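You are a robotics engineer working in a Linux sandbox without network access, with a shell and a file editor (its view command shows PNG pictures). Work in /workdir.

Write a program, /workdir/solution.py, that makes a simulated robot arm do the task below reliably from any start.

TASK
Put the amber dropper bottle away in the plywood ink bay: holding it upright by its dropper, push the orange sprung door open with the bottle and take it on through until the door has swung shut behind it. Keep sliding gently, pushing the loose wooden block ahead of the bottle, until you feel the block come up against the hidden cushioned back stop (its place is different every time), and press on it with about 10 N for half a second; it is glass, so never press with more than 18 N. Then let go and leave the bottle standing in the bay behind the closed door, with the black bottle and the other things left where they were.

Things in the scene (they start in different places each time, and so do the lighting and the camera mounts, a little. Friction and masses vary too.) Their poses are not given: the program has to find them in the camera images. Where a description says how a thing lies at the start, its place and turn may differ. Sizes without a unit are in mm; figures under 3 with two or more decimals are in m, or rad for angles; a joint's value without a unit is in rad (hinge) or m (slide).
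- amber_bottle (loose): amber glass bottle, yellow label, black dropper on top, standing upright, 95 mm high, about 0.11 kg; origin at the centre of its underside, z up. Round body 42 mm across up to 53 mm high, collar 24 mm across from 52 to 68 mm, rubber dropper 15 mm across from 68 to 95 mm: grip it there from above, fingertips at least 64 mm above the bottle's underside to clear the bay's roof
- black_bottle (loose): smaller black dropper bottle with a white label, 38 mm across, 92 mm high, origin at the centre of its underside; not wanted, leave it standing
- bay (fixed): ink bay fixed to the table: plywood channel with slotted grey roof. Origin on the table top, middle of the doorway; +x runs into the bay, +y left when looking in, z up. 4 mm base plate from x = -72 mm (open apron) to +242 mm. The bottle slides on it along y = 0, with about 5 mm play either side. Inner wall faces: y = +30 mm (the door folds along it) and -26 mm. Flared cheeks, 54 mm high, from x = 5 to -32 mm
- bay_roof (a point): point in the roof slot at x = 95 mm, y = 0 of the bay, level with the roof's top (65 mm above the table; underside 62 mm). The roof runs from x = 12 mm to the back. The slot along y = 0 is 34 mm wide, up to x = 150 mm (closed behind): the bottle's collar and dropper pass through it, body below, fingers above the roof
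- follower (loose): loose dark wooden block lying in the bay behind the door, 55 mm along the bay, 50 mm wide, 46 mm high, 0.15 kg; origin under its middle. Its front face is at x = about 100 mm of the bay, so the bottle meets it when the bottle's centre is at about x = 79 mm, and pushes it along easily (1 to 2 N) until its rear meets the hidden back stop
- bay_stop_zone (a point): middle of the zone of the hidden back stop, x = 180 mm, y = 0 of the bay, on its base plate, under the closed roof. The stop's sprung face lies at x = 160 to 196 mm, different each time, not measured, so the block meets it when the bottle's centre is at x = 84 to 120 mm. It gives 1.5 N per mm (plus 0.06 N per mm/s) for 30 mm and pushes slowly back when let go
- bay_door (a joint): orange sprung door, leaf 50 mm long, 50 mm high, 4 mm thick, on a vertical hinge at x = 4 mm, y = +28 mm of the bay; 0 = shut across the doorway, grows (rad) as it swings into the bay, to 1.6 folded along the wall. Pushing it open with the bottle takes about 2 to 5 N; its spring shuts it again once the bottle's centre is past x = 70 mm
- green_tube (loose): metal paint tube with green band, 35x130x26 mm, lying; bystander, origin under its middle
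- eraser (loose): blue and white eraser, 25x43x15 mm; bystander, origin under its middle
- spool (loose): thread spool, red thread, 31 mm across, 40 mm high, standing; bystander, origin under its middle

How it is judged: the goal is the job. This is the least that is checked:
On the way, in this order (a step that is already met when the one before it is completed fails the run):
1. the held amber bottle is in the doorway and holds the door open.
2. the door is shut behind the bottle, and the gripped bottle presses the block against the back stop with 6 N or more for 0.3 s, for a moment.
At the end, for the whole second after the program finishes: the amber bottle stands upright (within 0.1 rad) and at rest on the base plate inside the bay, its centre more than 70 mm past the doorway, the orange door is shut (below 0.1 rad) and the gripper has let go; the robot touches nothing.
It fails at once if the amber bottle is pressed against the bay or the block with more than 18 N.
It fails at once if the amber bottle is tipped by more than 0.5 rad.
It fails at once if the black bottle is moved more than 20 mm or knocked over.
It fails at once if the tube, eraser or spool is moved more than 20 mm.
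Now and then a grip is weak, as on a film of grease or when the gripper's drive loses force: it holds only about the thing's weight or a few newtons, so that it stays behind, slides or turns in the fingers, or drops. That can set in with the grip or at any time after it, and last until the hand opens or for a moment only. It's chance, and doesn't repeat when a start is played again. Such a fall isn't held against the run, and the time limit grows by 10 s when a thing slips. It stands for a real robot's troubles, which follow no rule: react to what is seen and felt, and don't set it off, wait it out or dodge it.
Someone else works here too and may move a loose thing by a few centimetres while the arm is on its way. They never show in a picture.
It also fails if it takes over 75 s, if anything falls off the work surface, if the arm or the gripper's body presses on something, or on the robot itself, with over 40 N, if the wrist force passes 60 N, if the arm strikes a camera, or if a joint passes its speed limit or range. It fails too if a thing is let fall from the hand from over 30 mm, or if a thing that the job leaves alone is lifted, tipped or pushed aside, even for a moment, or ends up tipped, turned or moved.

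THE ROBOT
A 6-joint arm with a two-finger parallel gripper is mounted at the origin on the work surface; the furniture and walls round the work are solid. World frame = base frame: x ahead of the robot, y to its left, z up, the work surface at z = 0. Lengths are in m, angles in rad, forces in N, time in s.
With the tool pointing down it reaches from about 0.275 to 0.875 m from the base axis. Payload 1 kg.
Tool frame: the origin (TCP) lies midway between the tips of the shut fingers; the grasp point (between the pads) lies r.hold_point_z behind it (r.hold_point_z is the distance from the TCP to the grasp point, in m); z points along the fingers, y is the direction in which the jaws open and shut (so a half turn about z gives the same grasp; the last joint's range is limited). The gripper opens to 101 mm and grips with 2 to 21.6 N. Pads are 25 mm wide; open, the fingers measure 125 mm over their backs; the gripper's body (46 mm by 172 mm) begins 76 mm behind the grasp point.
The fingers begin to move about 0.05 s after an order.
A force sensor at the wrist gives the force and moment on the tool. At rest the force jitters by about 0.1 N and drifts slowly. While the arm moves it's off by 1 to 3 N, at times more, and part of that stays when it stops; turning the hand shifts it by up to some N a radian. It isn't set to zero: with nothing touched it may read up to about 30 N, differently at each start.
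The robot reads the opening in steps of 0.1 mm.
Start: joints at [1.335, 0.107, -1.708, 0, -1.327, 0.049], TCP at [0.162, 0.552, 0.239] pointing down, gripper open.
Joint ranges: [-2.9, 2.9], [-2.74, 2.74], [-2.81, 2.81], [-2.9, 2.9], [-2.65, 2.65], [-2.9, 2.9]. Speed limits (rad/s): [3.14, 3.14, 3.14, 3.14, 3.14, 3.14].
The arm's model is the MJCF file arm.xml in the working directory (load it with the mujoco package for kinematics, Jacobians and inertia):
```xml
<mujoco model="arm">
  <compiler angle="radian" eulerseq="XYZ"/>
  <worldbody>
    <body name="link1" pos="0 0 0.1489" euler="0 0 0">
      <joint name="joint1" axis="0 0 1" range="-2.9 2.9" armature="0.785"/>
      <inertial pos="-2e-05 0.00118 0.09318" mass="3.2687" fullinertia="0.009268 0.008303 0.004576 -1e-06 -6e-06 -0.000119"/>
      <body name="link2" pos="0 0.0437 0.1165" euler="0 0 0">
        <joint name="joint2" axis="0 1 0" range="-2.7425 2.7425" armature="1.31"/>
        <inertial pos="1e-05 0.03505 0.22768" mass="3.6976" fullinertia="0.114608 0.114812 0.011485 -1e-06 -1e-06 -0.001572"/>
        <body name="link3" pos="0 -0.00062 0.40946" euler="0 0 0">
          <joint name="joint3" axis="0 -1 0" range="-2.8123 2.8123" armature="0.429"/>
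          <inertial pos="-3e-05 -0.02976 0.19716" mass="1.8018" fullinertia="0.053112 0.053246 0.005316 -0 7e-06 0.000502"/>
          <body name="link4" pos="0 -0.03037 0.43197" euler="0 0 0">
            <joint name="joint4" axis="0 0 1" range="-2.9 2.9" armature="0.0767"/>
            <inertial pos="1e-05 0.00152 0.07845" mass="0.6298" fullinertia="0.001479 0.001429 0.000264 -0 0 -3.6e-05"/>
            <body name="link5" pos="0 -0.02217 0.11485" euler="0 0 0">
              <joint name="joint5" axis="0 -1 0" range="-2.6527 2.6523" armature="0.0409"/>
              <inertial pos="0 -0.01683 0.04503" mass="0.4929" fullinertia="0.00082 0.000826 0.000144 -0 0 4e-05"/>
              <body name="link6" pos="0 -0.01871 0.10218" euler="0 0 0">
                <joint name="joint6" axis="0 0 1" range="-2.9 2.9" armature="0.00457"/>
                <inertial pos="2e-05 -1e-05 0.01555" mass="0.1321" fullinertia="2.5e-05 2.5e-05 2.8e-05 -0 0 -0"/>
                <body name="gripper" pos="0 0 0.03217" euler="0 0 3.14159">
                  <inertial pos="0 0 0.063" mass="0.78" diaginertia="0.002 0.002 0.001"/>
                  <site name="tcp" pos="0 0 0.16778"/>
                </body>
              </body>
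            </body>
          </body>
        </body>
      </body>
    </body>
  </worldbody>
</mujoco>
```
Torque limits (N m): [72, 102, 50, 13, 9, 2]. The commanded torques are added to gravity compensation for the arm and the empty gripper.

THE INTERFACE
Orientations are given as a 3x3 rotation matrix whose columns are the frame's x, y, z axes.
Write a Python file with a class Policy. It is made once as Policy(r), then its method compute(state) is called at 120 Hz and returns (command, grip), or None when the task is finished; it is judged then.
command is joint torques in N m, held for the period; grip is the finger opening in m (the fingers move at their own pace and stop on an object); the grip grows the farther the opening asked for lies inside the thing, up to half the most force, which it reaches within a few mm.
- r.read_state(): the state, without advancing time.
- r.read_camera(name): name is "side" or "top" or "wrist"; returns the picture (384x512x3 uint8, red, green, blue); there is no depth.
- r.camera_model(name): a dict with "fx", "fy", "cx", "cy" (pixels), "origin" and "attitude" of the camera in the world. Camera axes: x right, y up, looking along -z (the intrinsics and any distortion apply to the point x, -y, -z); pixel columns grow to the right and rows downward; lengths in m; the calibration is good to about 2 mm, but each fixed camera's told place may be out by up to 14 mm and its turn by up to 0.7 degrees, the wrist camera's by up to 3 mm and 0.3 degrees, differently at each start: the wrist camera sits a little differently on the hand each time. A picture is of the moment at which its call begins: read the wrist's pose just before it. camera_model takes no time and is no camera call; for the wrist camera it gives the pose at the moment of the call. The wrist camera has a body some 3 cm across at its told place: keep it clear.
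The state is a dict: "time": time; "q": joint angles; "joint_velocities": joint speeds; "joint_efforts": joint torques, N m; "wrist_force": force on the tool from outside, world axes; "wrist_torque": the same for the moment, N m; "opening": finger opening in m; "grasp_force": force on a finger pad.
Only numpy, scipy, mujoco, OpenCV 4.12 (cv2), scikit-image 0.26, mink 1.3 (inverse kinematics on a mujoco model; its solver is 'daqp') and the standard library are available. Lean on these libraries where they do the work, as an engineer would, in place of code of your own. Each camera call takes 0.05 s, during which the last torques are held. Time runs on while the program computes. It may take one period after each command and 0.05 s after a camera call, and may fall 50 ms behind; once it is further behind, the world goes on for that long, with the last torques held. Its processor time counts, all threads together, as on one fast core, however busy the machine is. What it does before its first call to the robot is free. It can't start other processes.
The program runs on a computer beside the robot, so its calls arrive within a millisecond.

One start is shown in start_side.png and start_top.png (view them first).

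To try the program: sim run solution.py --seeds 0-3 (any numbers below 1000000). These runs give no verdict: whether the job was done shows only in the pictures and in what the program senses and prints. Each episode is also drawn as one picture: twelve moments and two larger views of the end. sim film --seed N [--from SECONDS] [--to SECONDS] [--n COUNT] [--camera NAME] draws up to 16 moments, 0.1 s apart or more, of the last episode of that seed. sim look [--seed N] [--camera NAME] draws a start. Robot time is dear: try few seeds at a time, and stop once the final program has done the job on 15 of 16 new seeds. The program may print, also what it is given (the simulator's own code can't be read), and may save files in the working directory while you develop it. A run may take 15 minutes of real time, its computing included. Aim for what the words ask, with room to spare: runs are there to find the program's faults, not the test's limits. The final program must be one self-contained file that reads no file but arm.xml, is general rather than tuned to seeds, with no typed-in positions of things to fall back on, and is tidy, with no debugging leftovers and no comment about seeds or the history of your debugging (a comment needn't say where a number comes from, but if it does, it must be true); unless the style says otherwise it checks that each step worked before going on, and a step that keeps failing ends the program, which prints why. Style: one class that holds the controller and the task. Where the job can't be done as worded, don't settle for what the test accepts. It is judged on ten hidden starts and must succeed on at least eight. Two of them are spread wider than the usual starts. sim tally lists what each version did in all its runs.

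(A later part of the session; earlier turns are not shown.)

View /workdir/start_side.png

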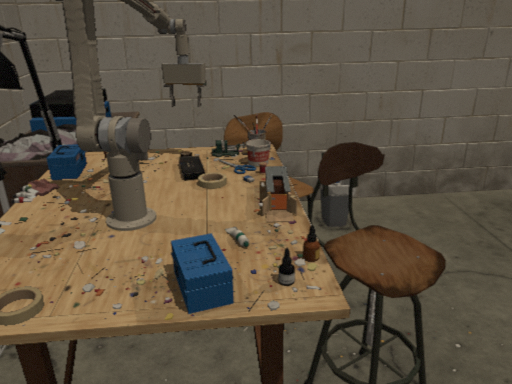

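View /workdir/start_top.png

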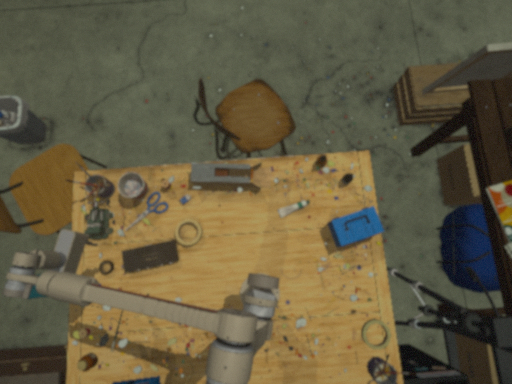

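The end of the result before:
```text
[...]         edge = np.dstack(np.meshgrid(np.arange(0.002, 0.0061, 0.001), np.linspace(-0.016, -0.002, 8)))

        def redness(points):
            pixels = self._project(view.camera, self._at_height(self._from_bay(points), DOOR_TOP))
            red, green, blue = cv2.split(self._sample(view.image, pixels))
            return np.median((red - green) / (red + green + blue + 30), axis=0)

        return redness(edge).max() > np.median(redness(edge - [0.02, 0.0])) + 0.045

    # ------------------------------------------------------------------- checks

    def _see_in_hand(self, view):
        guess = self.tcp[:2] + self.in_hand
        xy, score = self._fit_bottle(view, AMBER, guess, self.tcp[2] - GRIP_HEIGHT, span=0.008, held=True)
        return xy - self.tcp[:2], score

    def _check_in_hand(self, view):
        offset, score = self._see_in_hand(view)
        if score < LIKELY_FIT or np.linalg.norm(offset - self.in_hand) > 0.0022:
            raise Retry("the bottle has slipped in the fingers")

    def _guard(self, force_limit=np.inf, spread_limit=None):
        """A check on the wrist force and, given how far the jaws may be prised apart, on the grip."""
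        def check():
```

```bash
cd /workdir && cat -n solution.py | sed -n 1,430p
```

```bash
cd /workdir && cat -n solution.py | sed -n 430,900p
```

```text
     1	"""Put the amber dropper bottle away in the ink bay.
     2	
     3	The top camera gives rough places and the wrist camera exact ones.  The short, tapered
     4	dropper alone cannot keep the bottle upright against the door, so it is gripped with
     5	the jaws in line with the bay and the fingertips seated on top of the collar.  The
     6	bottle is carried low, round the other things, slid in through the door and pressed
     7	on the back stop under force control.  A failing grip shows in the finger opening,
     8	the pad force or the wrist picture; the bottle is then stood down and gripped afresh.
     9	
    10	The task is a generator: each `yield` hands one control period to the arm's servo.
    11	"""
    12	from collections import deque, namedtuple
    13	
    14	import cv2
    15	import mink
    16	import mujoco
    17	import numpy as np
    18	from scipy.ndimage import distance_transform_edt, gaussian_filter1d
    19	from scipy.optimize import minimize
    20	from scipy.spatial.transform import Rotation
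    21	from skimage.feature import peak_local_max
    22	from skimage.graph import route_through_array
    23	from skimage.measure import label, points_in_poly, regionprops
    24	
    25	PERIOD = 1 / 120
    26	
    27	# Joint servo.  The joints are elastic, which limits the gains.
    28	KP = np.array([450, 650, 350, 60, 45, 6.0])
    29	KD = np.array([55, 80, 35, 5, 3.2, 0.3])
    30	KI = 4 * KP
    31	DRY_FRICTION = np.array([0.65, 0.9, 0.75, 0.12, 0.09, 0.02])
    32	TORQUE_LIMIT = np.array([72, 102, 50, 13, 9, 2.0])
    33	REACH = (0.29, 0.85)
    34	
    35	# Bottle outlines as (height, radius) rings: body, collar, dropper.
    36	AMBER = (((0.001, 0.0205), (0.042, 0.0205), (0.049, 0.017)),
    37	         ((0.056, 0.0115), (0.067, 0.0115)),
    38	         ((0.068, 0.0075), (0.089, 0.006), (0.094, 0.003)))
    39	BLACK = (((0.001, 0.019), (0.040, 0.019), (0.047, 0.015)),
    40	         ((0.051, 0.011), (0.065, 0.011)),
    41	         ((0.066, 0.007), (0.086, 0.006), (0.091, 0.003)))
    42	EDGE_WARMTH, EDGE_BRIGHTNESS = 0.045, 0.18     # steps across an outline that count as an edge, even in haze
    43	SURE_FIT, LIKELY_FIT = 0.48, 0.36       # outline scores: for finding a bottle, for confirming an expected one
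    44	BOTTLE_RADIUS = 0.021
    45	GRIPPED_WIDTH = 0.0143      # finger opening on the foot of the dropper
    46	
    47	# The bay, in its own frame.
    48	PLATE_TOP = 0.004
    49	ROOF_TOP = 0.065
    50	DOOR_TOP = 0.054
    51	ROOF = np.array([[12, 39], [12, 17], [150, 17], [150, -17],
    52	                 [12, -17], [12, -35], [242, -35], [242, 39]]) / 1000
    53	FOOTPRINT = np.array([[-36, 60], [-36, 46], [0, 24], [0, -24], [-36, -44], [-36, -58],
    54	                      [0, -42], [250, -42], [250, 46], [0, 46]]) / 1000
    55	APRON_END, APRON_HALF_WIDTH = -0.072, 0.040
    56	ENTRY_X = -0.040            # bottle on the apron, clear of door and cheeks
    57	NO_RETURN_X = 0.050         # the door's tip is about to pass behind the bottle
    58	PAST_DOOR_X = 0.076         # bottle clear of the door's swing
    59	DOOR_TRACK = ((0.004, 0.0), (0.018, -0.003), (0.066, -0.003))   # gives way to the door's sideways push
    60	DEEPEST_X = 0.143           # the stop must have been felt by here
    61	
    62	# Heights: of the fingertips above the bottle's underside, of the underside when
    63	# carried, and of the fingertips above the table for the various views.
    64	GRIP_HEIGHT = 0.0673
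    65	CARRY_LOW, CARRY_HIGH, SLIDE_GAP = 0.012, 0.110, 0.0022
    66	HOVER_Z, BAY_VIEW_Z, SURVEY_Z = 0.120, 0.170, 0.290
    67	SURVEY_RADIUS = 0.36        # how far to either side a survey picture reaches
    68	
    69	JAWS_WIDE, JAWS_READY, JAWS_LOOSE, JAWS_SHUT = 0.100, 0.038, 0.016, 0.0
    70	PRESS_FORCE, PRESS_TIME = 10.0, 0.7
    71	DOOR_FORCE_LIMIT, PRESS_FORCE_LIMIT = 11.0, 14.5
    72	PLATE_LOAD = 1.2            # weight the plate takes off the hand while the bottle slides
    73	BRACING = 0.40              # further load on the plate per newton of push; it keeps the bottle upright
    74	MAX_LEAN = 0.27             # how far the hand may lean back to keep the bottle upright
    75	SPREAD_PER_RAD = 0.0115     # the jaws part by this much as the dropper tilts between them
    76	SOUND_SPREAD = ((6.2, 8.4), (0.0022, 0.0056))   # pushes, and the most a sound grip parts under them
    77	ATTEMPTS = 6
    78	TIME_LIMIT, SLIP_ALLOWANCE, REPRESS_TIME = 75.0, 10.0, 14.0
    79	
    80	View = namedtuple("View", "camera image warmth brightness fingertip_row")
    81	Grid = namedtuple("Grid", "corner step size")
    82	
    83	
    84	class Retry(Exception):
    85	    """A step went wrong in a way that another attempt may put right."""
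    86	
    87	
    88	class GiveUp(Exception):
    89	    """The job cannot be finished."""
    90	
    91	
    92	class Policy:
    93	    def __init__(self, r):
    94	        cv2.setNumThreads(1)
    95	        self.r = r
    96	        self.model = mujoco.MjModel.from_xml_path("arm.xml")
    97	        self.data = mujoco.MjData(self.model)
    98	        self.ik = mink.Configuration(self.model)
    99	        self.ik_task = mink.FrameTask("tcp", "site", position_cost=1.0, orientation_cost=0.3)
   100	        self.ik_limits = [mink.ConfigurationLimit(self.model)]
   101	
   102	        self.state = self.time = self.dt = None
   103	        self.tcp = self.attitude = None
   104	        self.goal = self.goal_turn = None
   105	        self.integral = np.zeros(6)
   106	        self.speed_ref = np.zeros(6)
   107	        self.accel_ref = np.zeros(6)
   108	        self.coasting = False       # the next torque will be held during a picture
   109	        self.plate_load = None      # upward force beyond which the hand gives way
   110	        self.rise = 0.0             # how far it has given way
   111	        self.lean = 0.0             # backward lean of the hand along the bay
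   112	        self.jaws = JAWS_WIDE
   113	        self.forces = deque(maxlen=24)
   114	        self.pad_forces = deque(maxlen=6)
   115	        self.force_zero = np.zeros(3)
   116	
   117	        self.bay = None             # x, y, heading
   118	        self.hand_yaw = None
   119	        self.amber = None           # x, y
   120	        self.black = []             # every place where the black bottle seems to stand
   121	        self.clutter = None         # Grid and mask of what a carried bottle must avoid
   122	        self.in_hand = None         # bottle's x, y from the TCP, as the wrist camera sees it
   123	        self.held_opening = None
   124	        self.slipped = False
   125	        self.inside = False         # the bottle is past the door
   126	        self.task = self._task()
   127	
   128	    # ------------------------------------------------------------------ control
   129	
   130	    def compute(self, state):
   131	        self._sense(state)
   132	        try:
   133	            next(self.task)
   134	        except StopIteration:
   135	            return None
   136	        self._comply()
   137	        return self._servo(), self.jaws
   138	
   139	    def _sense(self, state):
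   140	        self.state = state
   141	        self.data.qpos[:] = state["q"]
   142	        mujoco.mj_forward(self.model, self.data)
   143	        self.tcp = self.data.site("tcp").xpos.copy()
   144	        self.attitude = self.data.site("tcp").xmat.reshape(3, 3).copy()
   145	        self.forces.append(np.array(state["wrist_force"]))
   146	        self.pad_forces.append(state["grasp_force"])
   147	        if self.time is None:
   148	            self.time = state["time"] - PERIOD
   149	            self.ik.update(np.array(state["q"]))
   150	            self.goal, self.goal_turn = self.tcp.copy(), Rotation.from_matrix(self.attitude)
   151	        self.dt = max(state["time"] - self.time, PERIOD)
   152	        self.time = state["time"]
   153	
   154	    def _comply(self):
   155	        """Keep a bottle that is pushed along the bay upright, and keep it from wedging.
   156	
   157	        Under load the dropper tilts between the pads, which shows in the opening: the hand
   158	        leans back by as much.  It also gives way upwards when the plate pushes too hard.
   159	        """
   160	        if self.plate_load is None:
   161	            return
   162	        tilt = np.clip(self._spread() / SPREAD_PER_RAD, 0, MAX_LEAN)
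   163	        self.lean += np.clip(5 * (tilt - self.lean), -0.3, 0.3) * self.dt
   164	        self.rise = np.clip(self.rise + 0.003 * (self._force()[2] - self.plate_load) * self.dt, 0, 0.007)
   165	
   166	    def _stiffen(self):
   167	        """Stop complying and stay in the present pose."""
   168	        self.goal, self.goal_turn = self._target(), self._target_turn()
   169	        self.rise, self.lean, self.plate_load = 0.0, 0.0, None
   170	
   171	    def _target_turn(self):
   172	        if not self.lean:
   173	            return self.goal_turn
   174	        return Rotation.from_rotvec([*(-self.lean * self._bay_axes()[1]), 0.0]) * self.goal_turn
   175	
   176	    def _target(self):
   177	        """The TCP's wanted place; the hand leans about its rear fingertip, which lifts the TCP."""
   178	        return self.goal + [0, 0, self.rise + 0.010 * self.lean]
   179	
   180	    def _servo(self):
   181	        """Joint PID with inertia and friction feed-forward, following the goal pose."""
   182	        dt = self.dt
   183	        self.ik_task.set_target(mink.SE3.from_rotation_and_translation(
   184	            mink.SO3.from_matrix(self._target_turn().as_matrix()), self._target()))
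   185	        speed = mink.solve_ik(self.ik, [self.ik_task], dt, "daqp", damping=1e-6, limits=self.ik_limits)
   186	        self.ik.integrate_inplace(speed, dt)
   187	        self.accel_ref += 0.3 * (np.clip((speed - self.speed_ref) / dt, -6, 6) - self.accel_ref)
   188	        self.speed_ref = speed
   189	
   190	        error = self.ik.q - self.state["q"]
   191	        self.integral = np.clip(self.integral + KI * error * PERIOD, -0.6 * TORQUE_LIMIT, 0.6 * TORQUE_LIMIT)
   192	        inertial = np.zeros(6)
   193	        mujoco.mj_mulM(self.model, self.data, inertial, self.accel_ref)
   194	        torque = KP * error + self.integral + inertial + DRY_FRICTION * np.tanh(speed / 0.01)
   195	        if not self.coasting:
   196	            torque += KD * (speed - self.state["joint_velocities"])
   197	        return np.clip(torque, -TORQUE_LIMIT, TORQUE_LIMIT)
   198	
   199	    def _force(self):
   200	        """Smoothed force on the tool since the last tare."""
   201	        return np.mean(list(self.forces)[-5:], axis=0) - self.force_zero
   202	
   203	    def _push(self):
   204	        """Force with which the hand pushes into the bay."""
   205	        return -self._force()[:2] @ self._bay_axes()[0]
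   206	
   207	    def _spread(self):
   208	        """How much wider the jaws stand than when they gripped."""
   209	        return self.state["opening"] - self.held_opening
   210	
   211	    def _tare(self, axes=slice(None)):
   212	        yield from self._wait(0.3)
   213	        self.force_zero[axes] = np.mean(self.forces, axis=0)[axes]
   214	
   215	    def _wait(self, seconds):
   216	        end = self.time + seconds
   217	        while self.time < end:
   218	            yield
   219	
   220	    def _settle(self, tolerance=0.0008):
   221	        end = self.time + 1.0
   222	        yield from self._wait(0.15)
   223	        while self.time < end and np.linalg.norm(self._target() - self.tcp) > tolerance:
   224	            yield
   225	
   226	    def _follow(self, points, speed, check=None, watch=False):
   227	        """Run the TCP along a polyline, turning to the working yaw on the way.
   228	
   229	        `check` is called every period and may raise Retry; with `watch`, the held
   230	        bottle is also looked at about twice a second.
   231	        """
   232	        path = np.vstack([self.goal, points])
   233	        along = np.r_[0, np.cumsum(np.linalg.norm(np.diff(path, axis=0), axis=1))]
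   234	        start_turn = self.goal_turn
   235	        turn = (Rotation.from_euler("xz", [np.pi, self.hand_yaw]) * start_turn.inv()).as_rotvec()
   236	        ramp = min(0.1 + 1.8 * np.sqrt(along[-1]), 0.3 + 1.2 * speed)
   237	        cruise = max(along[-1] / speed, np.linalg.norm(turn), ramp)
   238	        clock = np.linspace(0, cruise + ramp, 400)
   239	        pace = np.sin(np.pi / 2 * np.clip(np.minimum(clock, clock[-1] - clock) / ramp, 0, 1)) ** 2
   240	        progress = np.cumsum(pace) / pace.sum()
   241	        start = looked = self.time
   242	        share = 0.0
   243	        while share < 1 - 1e-9:
   244	            share = np.interp(self.time - start, clock, progress)
   245	            self.goal = np.array([np.interp(share * along[-1], along, axis) for axis in path.T])
   246	            self.goal_turn = Rotation.from_rotvec(share * turn) * start_turn
   247	            if self.coasting:
   248	                self._check_in_hand(self._photograph("wrist"))
   249	                looked = self.time
   250	            elif watch and self.time > looked + 0.45:
   251	                self.coasting = True
   252	            yield
   253	            if check:
   254	                check()
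   255	        self.coasting = False
   256	
   257	    def _move(self, xy, z, speed, check=None):
   258	        """Go straight to a place, except that the line is bent out where it would come near the base."""
   259	        if not REACH[0] - 0.01 < np.linalg.norm(xy) < REACH[1]:
   260	            raise GiveUp(f"the place {np.round(xy, 3)} is out of reach")
   261	        line = np.linspace(self.goal, [*xy, z], 40)[1:]
   262	        line[:, :2] *= np.maximum(1, (REACH[0] - 0.01) / np.linalg.norm(line[:, :2], axis=1, keepdims=True))
   263	        yield from self._follow(line, speed, check)
   264	
   265	    def _move_camera_over(self, xy, z):
   266	        camera = self.r.camera_model("wrist")["origin"]
   267	        ahead = ((camera - self.tcp) @ self.attitude)[0]
   268	        place = xy - ahead * self._axes(self.hand_yaw)[0]
   269	        place *= np.clip(np.linalg.norm(place), *REACH) / np.linalg.norm(place)
   270	        if np.linalg.norm(place - self.goal[:2]) > 0.08:
   271	            yield from self._move(place, max(z, self.goal[2]), 0.35)
   272	        yield from self._move(place, z, 0.2)
   273	        yield from self._settle(0.002)
   274	
   275	    def _open(self, width):
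   276	        self.jaws = width
   277	        end = self.time + 2.0
   278	        while self.state["opening"] < width - 0.003:
   279	            if self.time > end:
   280	                raise GiveUp("the fingers do not open")
   281	            yield
   282	
   283	    # ----------------------------------------------------------------- geometry
   284	
   285	    @staticmethod
   286	    def _axes(yaw):
   287	        """Rows: the x and y axes of a frame turned by yaw."""
   288	        return np.array([[np.cos(yaw), np.sin(yaw)], [-np.sin(yaw), np.cos(yaw)]])
   289	
   290	    def _bay_axes(self):
   291	        return self._axes(self.bay[2])
   292	
   293	    def _from_bay(self, xy):
   294	        return self.bay[:2] + np.asarray(xy) @ self._bay_axes()
   295	
   296	    def _to_bay(self, xy):
   297	        return (xy - self.bay[:2]) @ self._bay_axes().T
   298	
   299	    def _depth(self):
   300	        """How far the held bottle is past the doorway."""
   301	        return self._to_bay(self.tcp[:2] + self.in_hand)[0]
   302	
   303	    def _apron_margin(self, xy):
   304	        """How far a place lies inside the base plate's outline (negative: outside)."""
   305	        x, y = np.moveaxis(self._to_bay(xy), -1, 0)
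   306	        return np.minimum(x - APRON_END, APRON_HALF_WIDTH - abs(y))
   307	
   308	    def _floor(self, xy):
   309	        return PLATE_TOP if self._apron_margin(xy) > 0 else 0.0
   310	
   311	    @staticmethod
   312	    def _at_height(xy, z):
   313	        return np.concatenate([xy, np.full(xy.shape[:-1] + (1,), z)], axis=-1)
   314	
   315	    @staticmethod
   316	    def _project(camera, points):
   317	        x, y, z = np.moveaxis((points - camera["origin"]) @ camera["attitude"], -1, 0)
   318	        return np.stack([camera["cx"] - camera["fx"] * x / z, camera["cy"] + camera["fy"] * y / z], axis=-1)
   319	
   320	    @staticmethod
   321	    def _grid(centre, half_width, step):
   322	        return Grid(np.asarray(centre) - half_width, step, int(2 * half_width / step))
   323	
   324	    # ------------------------------------------------------------------- vision
   325	
   326	    def _look(self, name="wrist"):
   327	        """Take a picture, leaving damping out of the torque that is held meanwhile."""
   328	        self.coasting = True
   329	        yield
   330	        view = self._photograph(name)
   331	        yield
   332	        return view
   333	
   334	    def _photograph(self, name):
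   335	        camera = self.r.camera_model(name)
   336	        image = self.r.read_camera(name).astype(np.float32)
   337	        self.coasting = False
   338	        fingertip_row = None
   339	        if name == "wrist":
   340	            fingertip_row = int(self._project(camera, self.tcp + 0.0135 * self.attitude[:, 0])[1])
   341	        return self._view(camera, image, fingertip_row)
   342	
   343	    @staticmethod
   344	    def _view(camera, image, fingertip_row=None):
   345	        """Warmth (red over blue) tells wood and amber from grey and black, even in shadow."""
   346	        red, green, blue = cv2.split(image)
   347	        warmth = (red - blue) / (red + green + blue + 30)
   348	        return View(camera, image, warmth, np.log(green + 10), fingertip_row)
   349	
   350	    @staticmethod
   351	    def _sample(channel, pixels):
   352	        return cv2.remap(channel, np.atleast_3d(pixels).astype(np.float32), None,
   353	                         cv2.INTER_LINEAR, borderMode=cv2.BORDER_REPLICATE)
   354	
   355	    def _rectify(self, view, channel, grid, z):
   356	        """Resample a picture on a level grid at height z; what is not seen is zero."""
   357	        cells = np.float32([[0, 0], [1, 0], [1, 1], [0, 1]]) * grid.size
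   358	        pixels = self._project(view.camera, self._at_height(grid.corner + cells * grid.step, z))
   359	        warp = cv2.getPerspectiveTransform(cells, np.float32(pixels))
   360	        return cv2.warpPerspective(channel, warp, (grid.size, grid.size),
   361	                                   flags=cv2.INTER_LINEAR | cv2.WARP_INVERSE_MAP)
   362	
   363	    @staticmethod
   364	    def _woodness(warmth):
   365	        return np.clip((warmth - 0.03) / 0.13, 0, 1)
   366	
   367	    def _match_roof(self, view, grid, headings):
   368	        """Search for a grey slotted roof with wood round it, and wood and the dark block in the slot."""
   369	        wood = self._woodness(self._rectify(view, view.warmth[:view.fingertip_row], grid, ROOF_TOP))
   370	        brightness = self._rectify(view, view.brightness, grid, ROOF_TOP)
   371	        middle = np.array([0.12, 0.0])
   372	        half = int(0.16 / grid.step)
   373	        cells = np.dstack(np.meshgrid(*[np.arange(-half, half + 1) * grid.step] * 2))
   374	        best_score, best = -np.inf, None
   375	        for heading in headings:
   376	            x, y = np.moveaxis(cells @ self._axes(heading).T + middle, -1, 0)
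   377	            y = np.abs(y)
   378	            slot = (x > 0) & (x < 0.146) & (y < 0.013)
   379	            roof = (x > 0.014) & (x < 0.240) & (y < 0.033) & ((x > 0.154) | (y > 0.020))
   380	            rim = (abs(x - 0.115) < 0.145) & (y < 0.055) & ((abs(x - 0.127) > 0.121) | (y > 0.041))
   381	            block = slot & (x > 0.104)
   382	            slot, roof, rim, block = (np.float32(part / part.sum()) for part in (slot, roof, rim, block))
   383	            greyer = cv2.filter2D(wood, -1, (slot + rim) / 2 - roof)
   384	            block_darker = cv2.filter2D(brightness, -1, roof - block)
   385	            _, score, _, cell = cv2.minMaxLoc(greyer * np.clip(0.5 + block_darker / 0.7, 0.5, 1))
   386	            if score > best_score:
   387	                origin = grid.corner + np.array(cell) * grid.step - middle @ self._axes(heading)
   388	                best_score, best = score, np.array([*origin, heading])
   389	            yield from self._wait(1.5 * PERIOD)
   390	        return best, best_score
   391	
   392	    def _fit_roof(self, view, pose):
   393	        """Refine the bay's pose on the roof's edges; also return their mean contrast."""
   394	        points, normals = [], []
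   395	        for a, b in zip(ROOF, np.roll(ROOF, -1, axis=0)):
   396	            length = np.linalg.norm(b - a)
   397	            stations = np.arange(0.004, length - 0.003, 0.003)[:, None]
   398	            points.append(a + stations * (b - a) / length)
   399	            normals.append(np.tile([b[1] - a[1], a[0] - b[0]] / length, (len(stations), 1)))
   400	        points, normals = np.vstack(points), np.vstack(normals)
   401	        units = np.array([0.001, 0.001, 0.008])
   402	
   403	        def contrast(trial, wood, gap):
   404	            sides = trial[:2] + np.stack([points + gap * normals, points - gap * normals]) @ self._axes(trial[2])
   405	            outer, inner = self._sample(wood, self._project(view.camera, self._at_height(sides, ROOF_TOP)))
   406	            return float(np.mean(outer - inner))
   407	
   408	        for blur, gap in ((3.0, 0.003), (1.0, 0.001)):
   409	            wood = cv2.GaussianBlur(self._woodness(view.warmth), (0, 0), blur)
   410	            fit = minimize(lambda step: -contrast(pose + step * units, wood, gap), np.zeros(3), method="Nelder-Mead",
   411	                           options=dict(initial_simplex=np.vstack([np.zeros(3), blur * np.eye(3)]),
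   412	                                        xatol=0.05, fatol=1e-3, maxfev=150))
   413	            pose = pose + fit.x * units
   414	            yield from self._wait(3 * PERIOD)
   415	        return pose, contrast(pose, wood, 0.0025)
   416	
   417	    def _dark_spots(self, view, grid, near):
   418	        """Bottle-sized dark spots on the table, if only at its edge: the darkest, reddest and nearest first."""
   419	        image = self._rectify(view, view.image, grid, 0.05)
   420	        flat = self._view(None, image)
   421	        sigma = 0.008 / grid.step
   422	        offsets = [np.round(self._axes(a)[0] * 0.034 / grid.step).astype(int) for a in np.arange(12) * np.pi / 6]
   423	
   424	        def surround(channel):
   425	            channel = cv2.blur(channel, (3, 3))
   426	            return np.sort([np.roll(channel, offset, (0, 1)) for offset in offsets], axis=0)
   427	
   428	        yield from self._wait(PERIOD)
   429	        darkness = surround(flat.brightness)[5] - cv2.GaussianBlur(flat.brightness, (0, 0), sigma)
   430	        yield from self._wait(2 * PERIOD)
```

```text
   430	        yield from self._wait(2 * PERIOD)
   431	        darkness *= (surround(flat.warmth)[-3] > 0.11) & (image[..., 0] > 0)
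   432	        yield from self._wait(2 * PERIOD)
   433	        peaks = peak_local_max(darkness, int(0.02 / grid.step), threshold_abs=0.25, num_peaks=40)
   434	        redness = cv2.GaussianBlur((image[..., 0] - image[..., 1]) / (image.sum(-1) + 30), (0, 0), 1.5 * sigma)
   435	        places = grid.corner + peaks[:, ::-1] * grid.step
   436	        merit = (darkness + 10 * redness)[tuple(peaks.T)] - np.linalg.norm(places - near, axis=1)
   437	        return places[np.argsort(-merit)[:10]]
   438	
   439	    def _outline(self, view, shape, base):
   440	        """A standing bottle's visible edges: 3D points, outward image normals, is-cap flags."""
   441	        circle = np.array([self._axes(a)[0] for a in np.linspace(0, 2 * np.pi, 40, endpoint=False)])
   442	        hulls, points, normals, is_cap = [], [], [], []
   443	        for index, part in reversed(list(enumerate(shape))):
   444	            rings = base + np.vstack([self._at_height(radius * circle, z) for z, radius in part])
   445	            pixels = np.float32(self._project(view.camera, rings))
   446	            order = cv2.convexHull(pixels, returnPoints=False)[:, 0]
   447	            order = np.r_[order, order[0]]
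   448	            along = np.r_[0, np.cumsum(np.linalg.norm(np.diff(pixels[order], axis=0), axis=1))]
   449	            stations = np.linspace(0, along[-1], (48, 28, 20)[index], endpoint=False)
   450	            edge = np.column_stack([np.interp(stations, along, axis) for axis in rings[order].T])
   451	            flat = self._project(view.camera, edge)
   452	            tangent = np.roll(flat, -1, axis=0) - np.roll(flat, 1, axis=0)
   453	            normal = tangent[:, ::-1] * [1, -1] / np.linalg.norm(tangent, axis=1, keepdims=True)
   454	            hulls.append(pixels[order])
   455	            points.append(edge)
   456	            normals.append(normal)
   457	            is_cap.append(np.full(len(edge), index > 0))
   458	        owner = np.concatenate([np.full(len(edge), k) for k, edge in enumerate(points)])
   459	        points, normals, is_cap = np.vstack(points), np.vstack(normals), np.concatenate(is_cap)
   460	        pixels = self._project(view.camera, points)
   461	        seen = np.array([all(cv2.pointPolygonTest(hulls[k], tuple(pixel), False) < 0 for k in (0, 1) if k != own)
   462	                         for pixel, own in zip(pixels, owner)])
   463	        return points[seen], normals[seen], is_cap[seen]
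   464	
   465	    def _fit_bottle(self, view, shape, xy, z, span=0.016, held=False, cap_only=False):
   466	        """Slide a bottle's outline over the picture; return the best place and a score up to 1."""
   467	        for step, reach in ((0.0015, span), (0.0007, 0.0028), (0.0002, 0.0008)):
   468	            points, normals, is_cap = self._outline(view, shape, np.array([*xy, z]))
   469	            columns, rows = self._project(view.camera, points).T
   470	            last_row = view.fingertip_row + (0 if held else 80)
   471	            keep = (columns > 2) & (columns < view.image.shape[1] - 3) & (rows > 2) & (rows < last_row - 2)
   472	            if cap_only or shape is BLACK:
   473	                keep &= is_cap if cap_only else ~is_cap
   474	            if keep.sum() < 15:
   475	                return xy, 0.0
   476	            ticks = np.arange(-reach, reach + step / 2, step)
   477	            shifts = np.dstack(np.meshgrid(ticks, ticks)).reshape(-1, 2)
   478	            pixels = self._project(view.camera, points[keep] + self._at_height(shifts, 0)[:, None])
   479	            gap = normals[keep] * (2.0 if step > 0.001 else 1.2)
   480	            cooler, darker = (self._sample(channel, pixels + gap) - self._sample(channel, pixels - gap)
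   481	                              for channel in (view.warmth, view.brightness))
   482	            if shape is AMBER:
   483	                cooler = cooler * np.where(is_cap[keep], 1, -1.5)
   484	            scores = np.mean(np.tanh(cooler / EDGE_WARMTH) + np.tanh(darker / EDGE_BRIGHTNESS), axis=1) / 2
   485	            xy = xy + shifts[scores.argmax()]
   486	        return xy, float(scores.max())
   487	
   488	    def _find_bottles(self, view, centre, half_width):
   489	        """Update both bottles' places from a wrist picture; return whether the amber one was seen."""
   490	        spots = yield from self._dark_spots(view, self._grid(centre, half_width, 0.004), centre)
   491	        best = SURE_FIT
   492	        for spot in [centre, *spots]:
   493	            amber, amber_score = self._fit_bottle(view, AMBER, spot, self._floor(spot))
   494	            yield
   495	            black, black_score = self._fit_bottle(view, BLACK, spot, 0.0)
   496	            yield
   497	            if amber_score > max(best, black_score):
   498	                self.amber, best = amber, amber_score
   499	            elif black_score > max(SURE_FIT, amber_score):
   500	                among_fingers = self._project(view.camera, np.array([*black, 0.03]))[1] > view.fingertip_row
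   501	                if not among_fingers and all(np.linalg.norm(black - known) > 0.01 for known in self.black):
   502	                    self.black.append(black)
   503	        return best > SURE_FIT
   504	
   505	    def _map_clutter(self, view, centre):
   506	        """Mark every large patch that is not bare table, the bottles aside."""
   507	        grid = self._grid(centre, 0.36, 0.004)
   508	        warmth = view.warmth.copy()
   509	        for shape, xy in [(AMBER, self.amber)] + [(BLACK, xy) for xy in self.black]:
   510	            pixels = self._project(view.camera, self._outline(view, shape, np.array([*xy, 0]))[0])
   511	            hull = cv2.convexHull(np.int32(np.round(pixels)))
   512	            cv2.fillConvexPoly(warmth, hull, 1.0)
   513	            cv2.polylines(warmth, [hull], True, 1.0, 3)
   514	        wood = np.median(self._rectify(view, view.warmth, self._grid(centre, 0.06, grid.step), 0.0))
   515	        mask = np.uint8(self._rectify(view, warmth[:view.fingertip_row], grid, 0.012) < 0.52 * wood)
   516	        patches = label(cv2.morphologyEx(mask, cv2.MORPH_OPEN, np.ones((3, 3), np.uint8)))
   517	        large = [patch.label for patch in regionprops(patches) if patch.area * grid.step ** 2 > 0.0008]
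   518	        self.clutter = grid, np.isin(patches, large)
   519	
   520	    def _door_is_shut(self, view):
   521	        """Whether the free half of the door's top edge lies across the doorway, redder than the apron."""
   522	        edge = np.dstack(np.meshgrid(np.arange(0.002, 0.0061, 0.001), np.linspace(-0.016, -0.002, 8)))
   523	
   524	        def redness(points):
   525	            pixels = self._project(view.camera, self._at_height(self._from_bay(points), DOOR_TOP))
   526	            red, green, blue = cv2.split(self._sample(view.image, pixels))
   527	            return np.median((red - green) / (red + green + blue + 30), axis=0)
   528	
   529	        return redness(edge).max() > np.median(redness(edge - [0.02, 0.0])) + 0.045
   530	
   531	    # ------------------------------------------------------------------- checks
   532	
   533	    def _see_in_hand(self, view):
   534	        guess = self.tcp[:2] + self.in_hand
   535	        xy, score = self._fit_bottle(view, AMBER, guess, self.tcp[2] - GRIP_HEIGHT, span=0.008, held=True)
   536	        return xy - self.tcp[:2], score
   537	
   538	    def _check_in_hand(self, view):
   539	        offset, score = self._see_in_hand(view)
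   540	        if score < LIKELY_FIT or np.linalg.norm(offset - self.in_hand) > 0.0022:
   541	            raise Retry("the bottle has slipped in the fingers")
   542	
   543	    def _guard(self, force_limit=np.inf, spread_limit=None):
   544	        """A check on the wrist force and, given how far the jaws may be prised apart, on the grip."""
   545	        def check():
   546	            if spread_limit is not None:
   547	                spread = self._spread()
   548	                weak, sliding = max(self.pad_forces) < 8.0, spread < -0.00045
   549	                if weak or sliding:
   550	                    self.slipped = True
   551	                    raise Retry("the grip has gone weak" if weak else "the bottle is sliding out of the fingers")
   552	                if spread > spread_limit + SPREAD_PER_RAD * self.lean:
   553	                    raise Retry("the bottle is tilting between the pads")
   554	            if np.linalg.norm(self._force()) > force_limit:
   555	                raise Retry("the way is blocked")
   556	        return check
   557	
   558	    # --------------------------------------------------------------------- task
   559	
   560	    def _task(self):
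   561	        try:
   562	            yield from self._wait(0.5)
   563	            top = yield from self._look("top")
   564	            table = self._grid([0.0, 0.0], REACH[1], 0.005)
   565	            yield from self._locate_bay(top, table)
   566	            spots = yield from self._dark_spots(top, table, self.bay[:2])
   567	            yield from self._survey(spots)
   568	            yield from self._put_away()
   569	            print("Done: the bottle stands in the bay behind the closed door.")
   570	        except GiveUp as reason:
   571	            print(f"Stopped: {reason}.")
   572	            if self.jaws != JAWS_SHUT:
   573	                yield from self._rise_clear()
   574	
   575	    def _put_away(self):
   576	        for _ in range(ATTEMPTS):
   577	            try:
   578	                if self.inside:
   579	                    yield from self._pick_in_bay()
   580	                else:
   581	                    yield from self._pick()
   582	                    yield from self._carry()
   583	                    yield from self._pass_door()
   584	                yield from self._press_on_stop()
   585	                yield from self._let_go()
   586	                yield from self._inspect()
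   587	                return
   588	            except Retry as reason:
   589	                print(f"At {self.time:.1f} s {reason}.")
   590	                self.coasting = False
   591	                yield from self._recover()
   592	            if self.inside and self.time + REPRESS_TIME > TIME_LIMIT + SLIP_ALLOWANCE * self.slipped:
   593	                raise GiveUp("the bottle is in the bay, but there is no time left to press again")
   594	        raise GiveUp(f"all {ATTEMPTS} attempts went wrong")
   595	
   596	    def _face_bay(self):
   597	        """Jaws in line with the bay, camera on the side away from the base."""
   598	        side = np.sign(self._bay_axes()[1] @ self.bay[:2])
   599	        self.hand_yaw = self.bay[2] + side * np.pi / 2
   600	
   601	    def _locate_bay(self, top, table):
   602	        self.bay, score = yield from self._match_roof(top, table, np.radians(np.arange(0, 360, 8)))
   603	        if score < 0.4:
   604	            raise GiveUp("the top camera does not show the bay")
   605	        for attempt in range(4):
   606	            self._face_bay()
   607	            middle = self._from_bay([0.10, 0.0])
   608	            yield from self._move_camera_over(middle, BAY_VIEW_Z)
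   609	            view = yield from self._look()
   610	            pose = self.bay
   611	            if attempt % 2 == 0:
   612	                pose, _ = yield from self._match_roof(view, self._grid(middle, 0.24, 0.003),
   613	                                                      self.bay[2] + np.linspace(-0.16, 0.16, 9))
   614	            pose, contrast = yield from self._fit_roof(view, pose)
   615	            change = np.abs(pose - self.bay)
   616	            if contrast > 0.35:
   617	                self.bay = pose
   618	                if attempt > 0 and np.all(change < [0.002, 0.002, 0.015]):
   619	                    self._face_bay()
   620	                    return
   621	        raise GiveUp("the wrist camera gives no steady fix on the bay")
   622	
   623	    def _survey(self, spots):
   624	        """Look down on the ground between the bay and each likely spot until the bottle is found."""
   625	        entry = self._from_bay([ENTRY_X, 0.0])
   626	        spots = deque(spot for spot in spots if np.linalg.norm(spot - entry) < 2 * SURVEY_RADIUS
   627	                      and not points_in_poly([self._to_bay(spot)], FOOTPRINT)[0])
   628	        for _ in range(5):
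   629	            if not spots:
   630	                break
   631	            spot = spots.popleft()
   632	            centre = (spot + entry) / 2
   633	            yield from self._move_camera_over(centre + 0.015 * self._axes(self.hand_yaw)[0], SURVEY_Z)
   634	            view = yield from self._look()
   635	            if (yield from self._find_bottles(view, centre, SURVEY_RADIUS)):
   636	                if np.linalg.norm(self.amber - spot) > 0.10:
   637	                    spots.appendleft(self.amber)
   638	                    continue
   639	                self._map_clutter(view, centre)
   640	                yield from self._wait(3 * PERIOD)
   641	                return
   642	        raise GiveUp("the amber bottle is nowhere to be seen standing")
   643	
   644	    def _pick(self):
   645	        """Grip the bottle, from where the fingers are if they are still round its dropper."""
   646	        if self.goal[2] > HOVER_Z - 0.02 or not (yield from self._centre_on_dropper()):
   647	            yield from self._hover()
   648	            yield from self._descend(self.amber)
   649	            if not (yield from self._centre_on_dropper()):
   650	                raise Retry("the dropper is not between the fingers")
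   651	        yield from self._grip()
   652	
   653	    def _hover(self):
   654	        """Get above the bottle, which may have been moved since it was last seen."""
   655	        yield from self._rise_clear()
   656	        self.jaws = JAWS_WIDE
   657	        for _ in range(5):
   658	            yield from self._move(self.amber, HOVER_Z, 0.25)
   659	            yield from self._settle(0.0015)
   660	            view = yield from self._look()
   661	            if not (yield from self._find_bottles(view, self.amber, 0.16)):
   662	                yield from self._survey([self.amber])
   663	            elif np.linalg.norm(self.amber - self.tcp[:2]) < 0.015:
   664	                return
   665	        raise GiveUp("a close look never finds the bottle where the survey saw it")
   666	
   667	    def _rise_clear(self):
   668	        if self.goal[2] < HOVER_Z - 0.001:
   669	            yield from self._move(self.goal[:2], HOVER_Z, 0.1)
   670	
   671	    def _above_collar(self):
   672	        return self._floor(self.amber) + GRIP_HEIGHT + 0.004
   673	
   674	    def _descend(self, xy):
   675	        """Bring the open fingers down round the dropper, to just above the collar."""
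   676	        self.jaws = JAWS_READY
   677	        yield from self._move(xy, HOVER_Z - 0.012, 0.1)
   678	        yield from self._tare()
   679	        yield from self._move(xy, self._above_collar(), 0.06, self._guard(5.0))
   680	
   681	    def _centre_on_dropper(self):
   682	        """Take a close look; if the dropper is between the fingers, centre on it and return True."""
   683	        yield from self._settle(0.0015)
   684	        view = yield from self._look()
   685	        xy, score = self._fit_bottle(view, AMBER, self.tcp[:2], self._floor(self.amber), span=0.012, held=True)
   686	        if score < SURE_FIT or np.linalg.norm(xy - self.tcp[:2]) > 0.011:
   687	            return False
   688	        self.amber, self.in_hand = xy, np.zeros(2)
   689	        yield from self._move(self.goal[:2], self._above_collar(), 0.05)
   690	        yield from self._move(xy, self._above_collar(), 0.05)
   691	        return True
   692	
   693	    def _pick_in_bay(self):
   694	        yield from self._see_in_bay()
   695	        yield from self._move(self.amber - self.in_hand, HOVER_Z, 0.15)
   696	        yield from self._descend(self.amber - self.in_hand)
   697	        yield from self._grip()
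   698	        yield from self._slide_past_door()
   699	
   700	    def _grip(self):
   701	        """Close loosely round the dropper, feel down onto the collar, then squeeze."""
   702	        self.jaws = JAWS_LOOSE
   703	        yield from self._wait(0.1)
   704	        yield from self._tare()
   705	        while self._force()[2] < 3.5:
   706	            if self.tcp[2] < self._floor(self.amber) + GRIP_HEIGHT - 0.005:
   707	                raise Retry("the fingertips have missed the collar")
   708	            self.goal = self.goal - [0, 0, 0.008 * self.dt]
   709	            yield
   710	        self.goal = np.array([*self.goal[:2], self.tcp[2]])
   711	        self.jaws = JAWS_SHUT
   712	        yield from self._wait(0.35)
   713	        self.held_opening = self.state["opening"]
   714	        if abs(self.held_opening - GRIPPED_WIDTH) > 0.0015:
   715	            raise Retry("the fingers have not closed on the foot of the dropper")
   716	        self._guard(spread_limit=0.001)()
   717	
   718	    def _plan_route(self, start, end):
   719	        """A low route that keeps well clear of everything, or None if there is no room."""
   720	        grid, clutter = self.clutter
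   721	
   722	        def cell(xy):
   723	            return np.clip(np.round((xy - grid.corner) / grid.step), 0, grid.size - 1).astype(np.int32)
   724	
   725	        places = grid.corner + np.dstack(np.meshgrid(*[np.arange(grid.size) * grid.step] * 2))
   726	        blocked = np.uint8(clutter & (self._apron_margin(places) < 0))
   727	        cv2.fillPoly(blocked, [cell(self._from_bay(FOOTPRINT))], 1)
   728	        room = distance_transform_edt(blocked == 0) * grid.step
   729	        for black in self.black:
   730	            room = np.minimum(room, np.linalg.norm(places - black, axis=-1) - BOTTLE_RADIUS)
   731	        room = np.minimum(room - BOTTLE_RADIUS, np.linalg.norm(places, axis=-1) - REACH[0])
   732	        cost = 1 + 5 * np.exp(np.minimum((0.015 - room) / 0.006, 10))
   733	        cells, _ = route_through_array(cost, tuple(cell(start)[::-1]), tuple(cell(end)[::-1]))
   734	        cells = np.array(cells)
   735	        gaps = room[tuple(cells.T)]
   736	        steps = np.arange(len(gaps))
   737	        needed = np.minimum(gaps[0] + 0.001 * (steps - 1), gaps[-1] + 0.001 * (steps[::-1] - 1))
   738	        if np.any(gaps < np.minimum(needed, 0.005)):
   739	            return None
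   740	        route = np.vstack([start, places[tuple(cells[1:-1].T)], end])
   741	        mirrored = np.pad(route, ((12, 12), (0, 0)), mode="reflect", reflect_type="odd")
   742	        return gaussian_filter1d(mirrored, 3, axis=0)[12:-12]
   743	
   744	    def _carry(self):
   745	        """Lift the bottle a little and take it over the apron, watching that it comes along."""
   746	        entry = self._from_bay([ENTRY_X, 0.0])
   747	        low, high = CARRY_LOW + GRIP_HEIGHT, CARRY_HIGH + GRIP_HEIGHT
   748	        holding = self._guard(spread_limit=0.0015)
   749	        yield from self._move(self.goal[:2], low, 0.04, holding)
   750	        yield from self._settle(0.0015)
   751	        self.in_hand, score = self._see_in_hand((yield from self._look()))
   752	        holding()
   753	        if score < LIKELY_FIT:
   754	            raise Retry("the bottle is not seen in the hand")
   755	        route = self._plan_route(self.goal[:2] + self.in_hand, entry)
   756	        yield from self._tare()
   757	        if route is None:
   758	            yield from self._move(self.goal[:2], high, 0.10, holding)
   759	            yield from self._move(entry - self.in_hand, high, 0.2)
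   760	            yield from self._move(entry - self.in_hand, low, 0.08, self._guard(7.0, 0.0015))
   761	        else:
   762	            yield from self._follow(self._at_height(route - self.in_hand, low), 0.08,
   763	                                    self._guard(7.0, 0.0015), watch=True)
   764	        if -BOTTLE_RADIUS < self._apron_margin(self.amber) < 0.003:
   765	            raise Retry("the bottle may be held askew, having stood on the apron's edge")
   766	
   767	    def _slide_to(self, depth, speed, check):
   768	        """Move the bottle along the bay, just clear of the plate."""
   769	        track = [point for point in DOOR_TRACK if self._depth() < point[0] < depth] + [(depth, 0.0)]
   770	        points = self._at_height(self._from_bay(track) - self.in_hand, PLATE_TOP + SLIDE_GAP + GRIP_HEIGHT)
   771	        yield from self._follow(points, speed, check)
   772	
   773	    def _pass_door(self):
   774	        yield from self._slide_to(ENTRY_X, 0.03, self._guard(8.0, 0.0015))
   775	        yield from self._settle()
   776	        self._check_in_hand((yield from self._look()))
   777	        yield from self._tare()
   778	        yield from self._slide_past_door()
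   779	
   780	    def _slide_past_door(self):
   781	        """Slide on until the door is free of the bottle, and see that it has shut."""
   782	        self.plate_load = PLATE_LOAD
   783	        for depth in (PAST_DOOR_X, PAST_DOOR_X + 0.006):
   784	            yield from self._slide_to(max(depth, self._depth()), 0.022, self._guard(DOOR_FORCE_LIMIT, 0.002))
   785	            yield from self._settle()
   786	            if self.inside and self._depth() > PAST_DOOR_X + 0.01:
   787	                return              # too far in to see the door, or to hold it
   788	            self.inside = True
   789	            for _ in range(4):
   790	                if self._door_is_shut((yield from self._look())):
   791	                    return
   792	                yield from self._wait(0.25)
   793	        raise Retry("the door has not shut behind the bottle")
   794	
   795	    def _feed(self, force):
   796	        """One period of sliding along the bay so as to push with the given force."""
   797	        self.plate_load = PLATE_LOAD + BRACING * max(min(self._push(), force), 0)
   798	        speed = np.clip(0.002 * (force - self._push()), -0.014, 0.014)
   799	        self.goal = self.goal + speed * self.dt * np.array([*self._bay_axes()[0], 0.0])
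   800	        yield
   801	
   802	    def _press_on_stop(self):
   803	        """Push the block along until the stop is felt, then hold the wanted force on it."""
   804	        yield from self._tare(axes=[0, 1])
   805	        drop = SLIDE_GAP + 0.001
   806	        self.goal, self.rise = self.goal - [0, 0, drop], self.rise + drop
   807	        check = self._guard(PRESS_FORCE_LIMIT, 0.003)
   808	        pressed, end = 0.0, self.time + 12.0
   809	        while pressed < PRESS_TIME:
   810	            check()
   811	            if self._spread() > np.interp(self._push(), *SOUND_SPREAD):
   812	                raise Retry("the grip is giving way under the push")
   813	            if self._depth() > DEEPEST_X or self.time > end:
   814	                raise Retry("there is no steady press on the back stop")
   815	            pressed = pressed + self.dt if abs(self._push() - PRESS_FORCE) < 1.4 else 0.0
   816	            yield from self._feed(PRESS_FORCE)
   817	        print(f"Pressed with {self._push():.1f} N, {1000 * self._depth():.0f} mm into the bay.")
   818	
   819	    def _let_go(self):
   820	        """Ease off the back stop if it pushes, stand the bottle down and open."""
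   821	        if self.inside:
   822	            end = self.time + 3.0
   823	            while self._push() > 3.0 and self._depth() > PAST_DOOR_X and self.time < end:
   824	                yield from self._feed(-1.0)
   825	        if self.plate_load is None:
   826	            yield from self._tare()
   827	        else:
   828	            yield from self._wait(0.3)
   829	        self._stiffen()
   830	        self.amber = self.tcp[:2] + self.in_hand
   831	        standing = self._floor(self.amber) + GRIP_HEIGHT
   832	        while self.goal[2] > standing and self._force()[2] < 2.0:
   833	            self.goal = self.goal - [0, 0, 0.02 * self.dt]
   834	            yield
   835	        yield from self._open(JAWS_READY)
   836	        yield from self._wait(0.15)
   837	
   838	    def _see_in_bay(self):
   839	        """Find the bottle by its cap, looking straight down through the slot."""
   840	        yield from self._rise_clear()
   841	        yield from self._move_camera_over(self._from_bay([0.06, 0.0]), HOVER_Z + 0.02)
   842	        view = yield from self._look()
   843	        fits = []
   844	        for depth in np.arange(0.04, DEEPEST_X, 0.025):
   845	            fits.append(self._fit_bottle(view, AMBER, self._from_bay([depth, 0.0]), PLATE_TOP, cap_only=True))
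   846	            yield
   847	        self.amber, score = max(fits, key=lambda fit: fit[1])
   848	        if score < LIKELY_FIT:
   849	            raise GiveUp("the bottle is not seen standing in the bay")
   850	        return view
   851	
   852	    def _inspect(self):
   853	        view = yield from self._see_in_bay()
   854	        if self._to_bay(self.amber)[0] < 0.073 or not self._door_is_shut(view):
   855	            raise Retry("the bottle is not well behind a shut door")
   856	
   857	    def _recover(self):
   858	        """Get the bottle clear of the door, forwards or backwards, and let go for a fresh grip."""
   859	        if self.jaws != JAWS_SHUT:
   860	            yield from self._open(JAWS_READY)
   861	            yield from self._rise_clear()
   862	            return
   863	        depth = self._depth() if self._apron_margin(self.tcp[:2]) > 0 else -np.inf
   864	        self.inside = self.inside or depth > NO_RETURN_X
   865	        if ENTRY_X + 0.01 < depth < PAST_DOOR_X + 0.003:
   866	            try:
   867	                yield from self._slide_to(PAST_DOOR_X + 0.004 if self.inside else ENTRY_X, 0.04,
   868	                                          self._guard(PRESS_FORCE_LIMIT))
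   869	            except Retry:
   870	                raise GiveUp("the bottle is stuck in the doorway") from None
   871	        yield from self._let_go()
```

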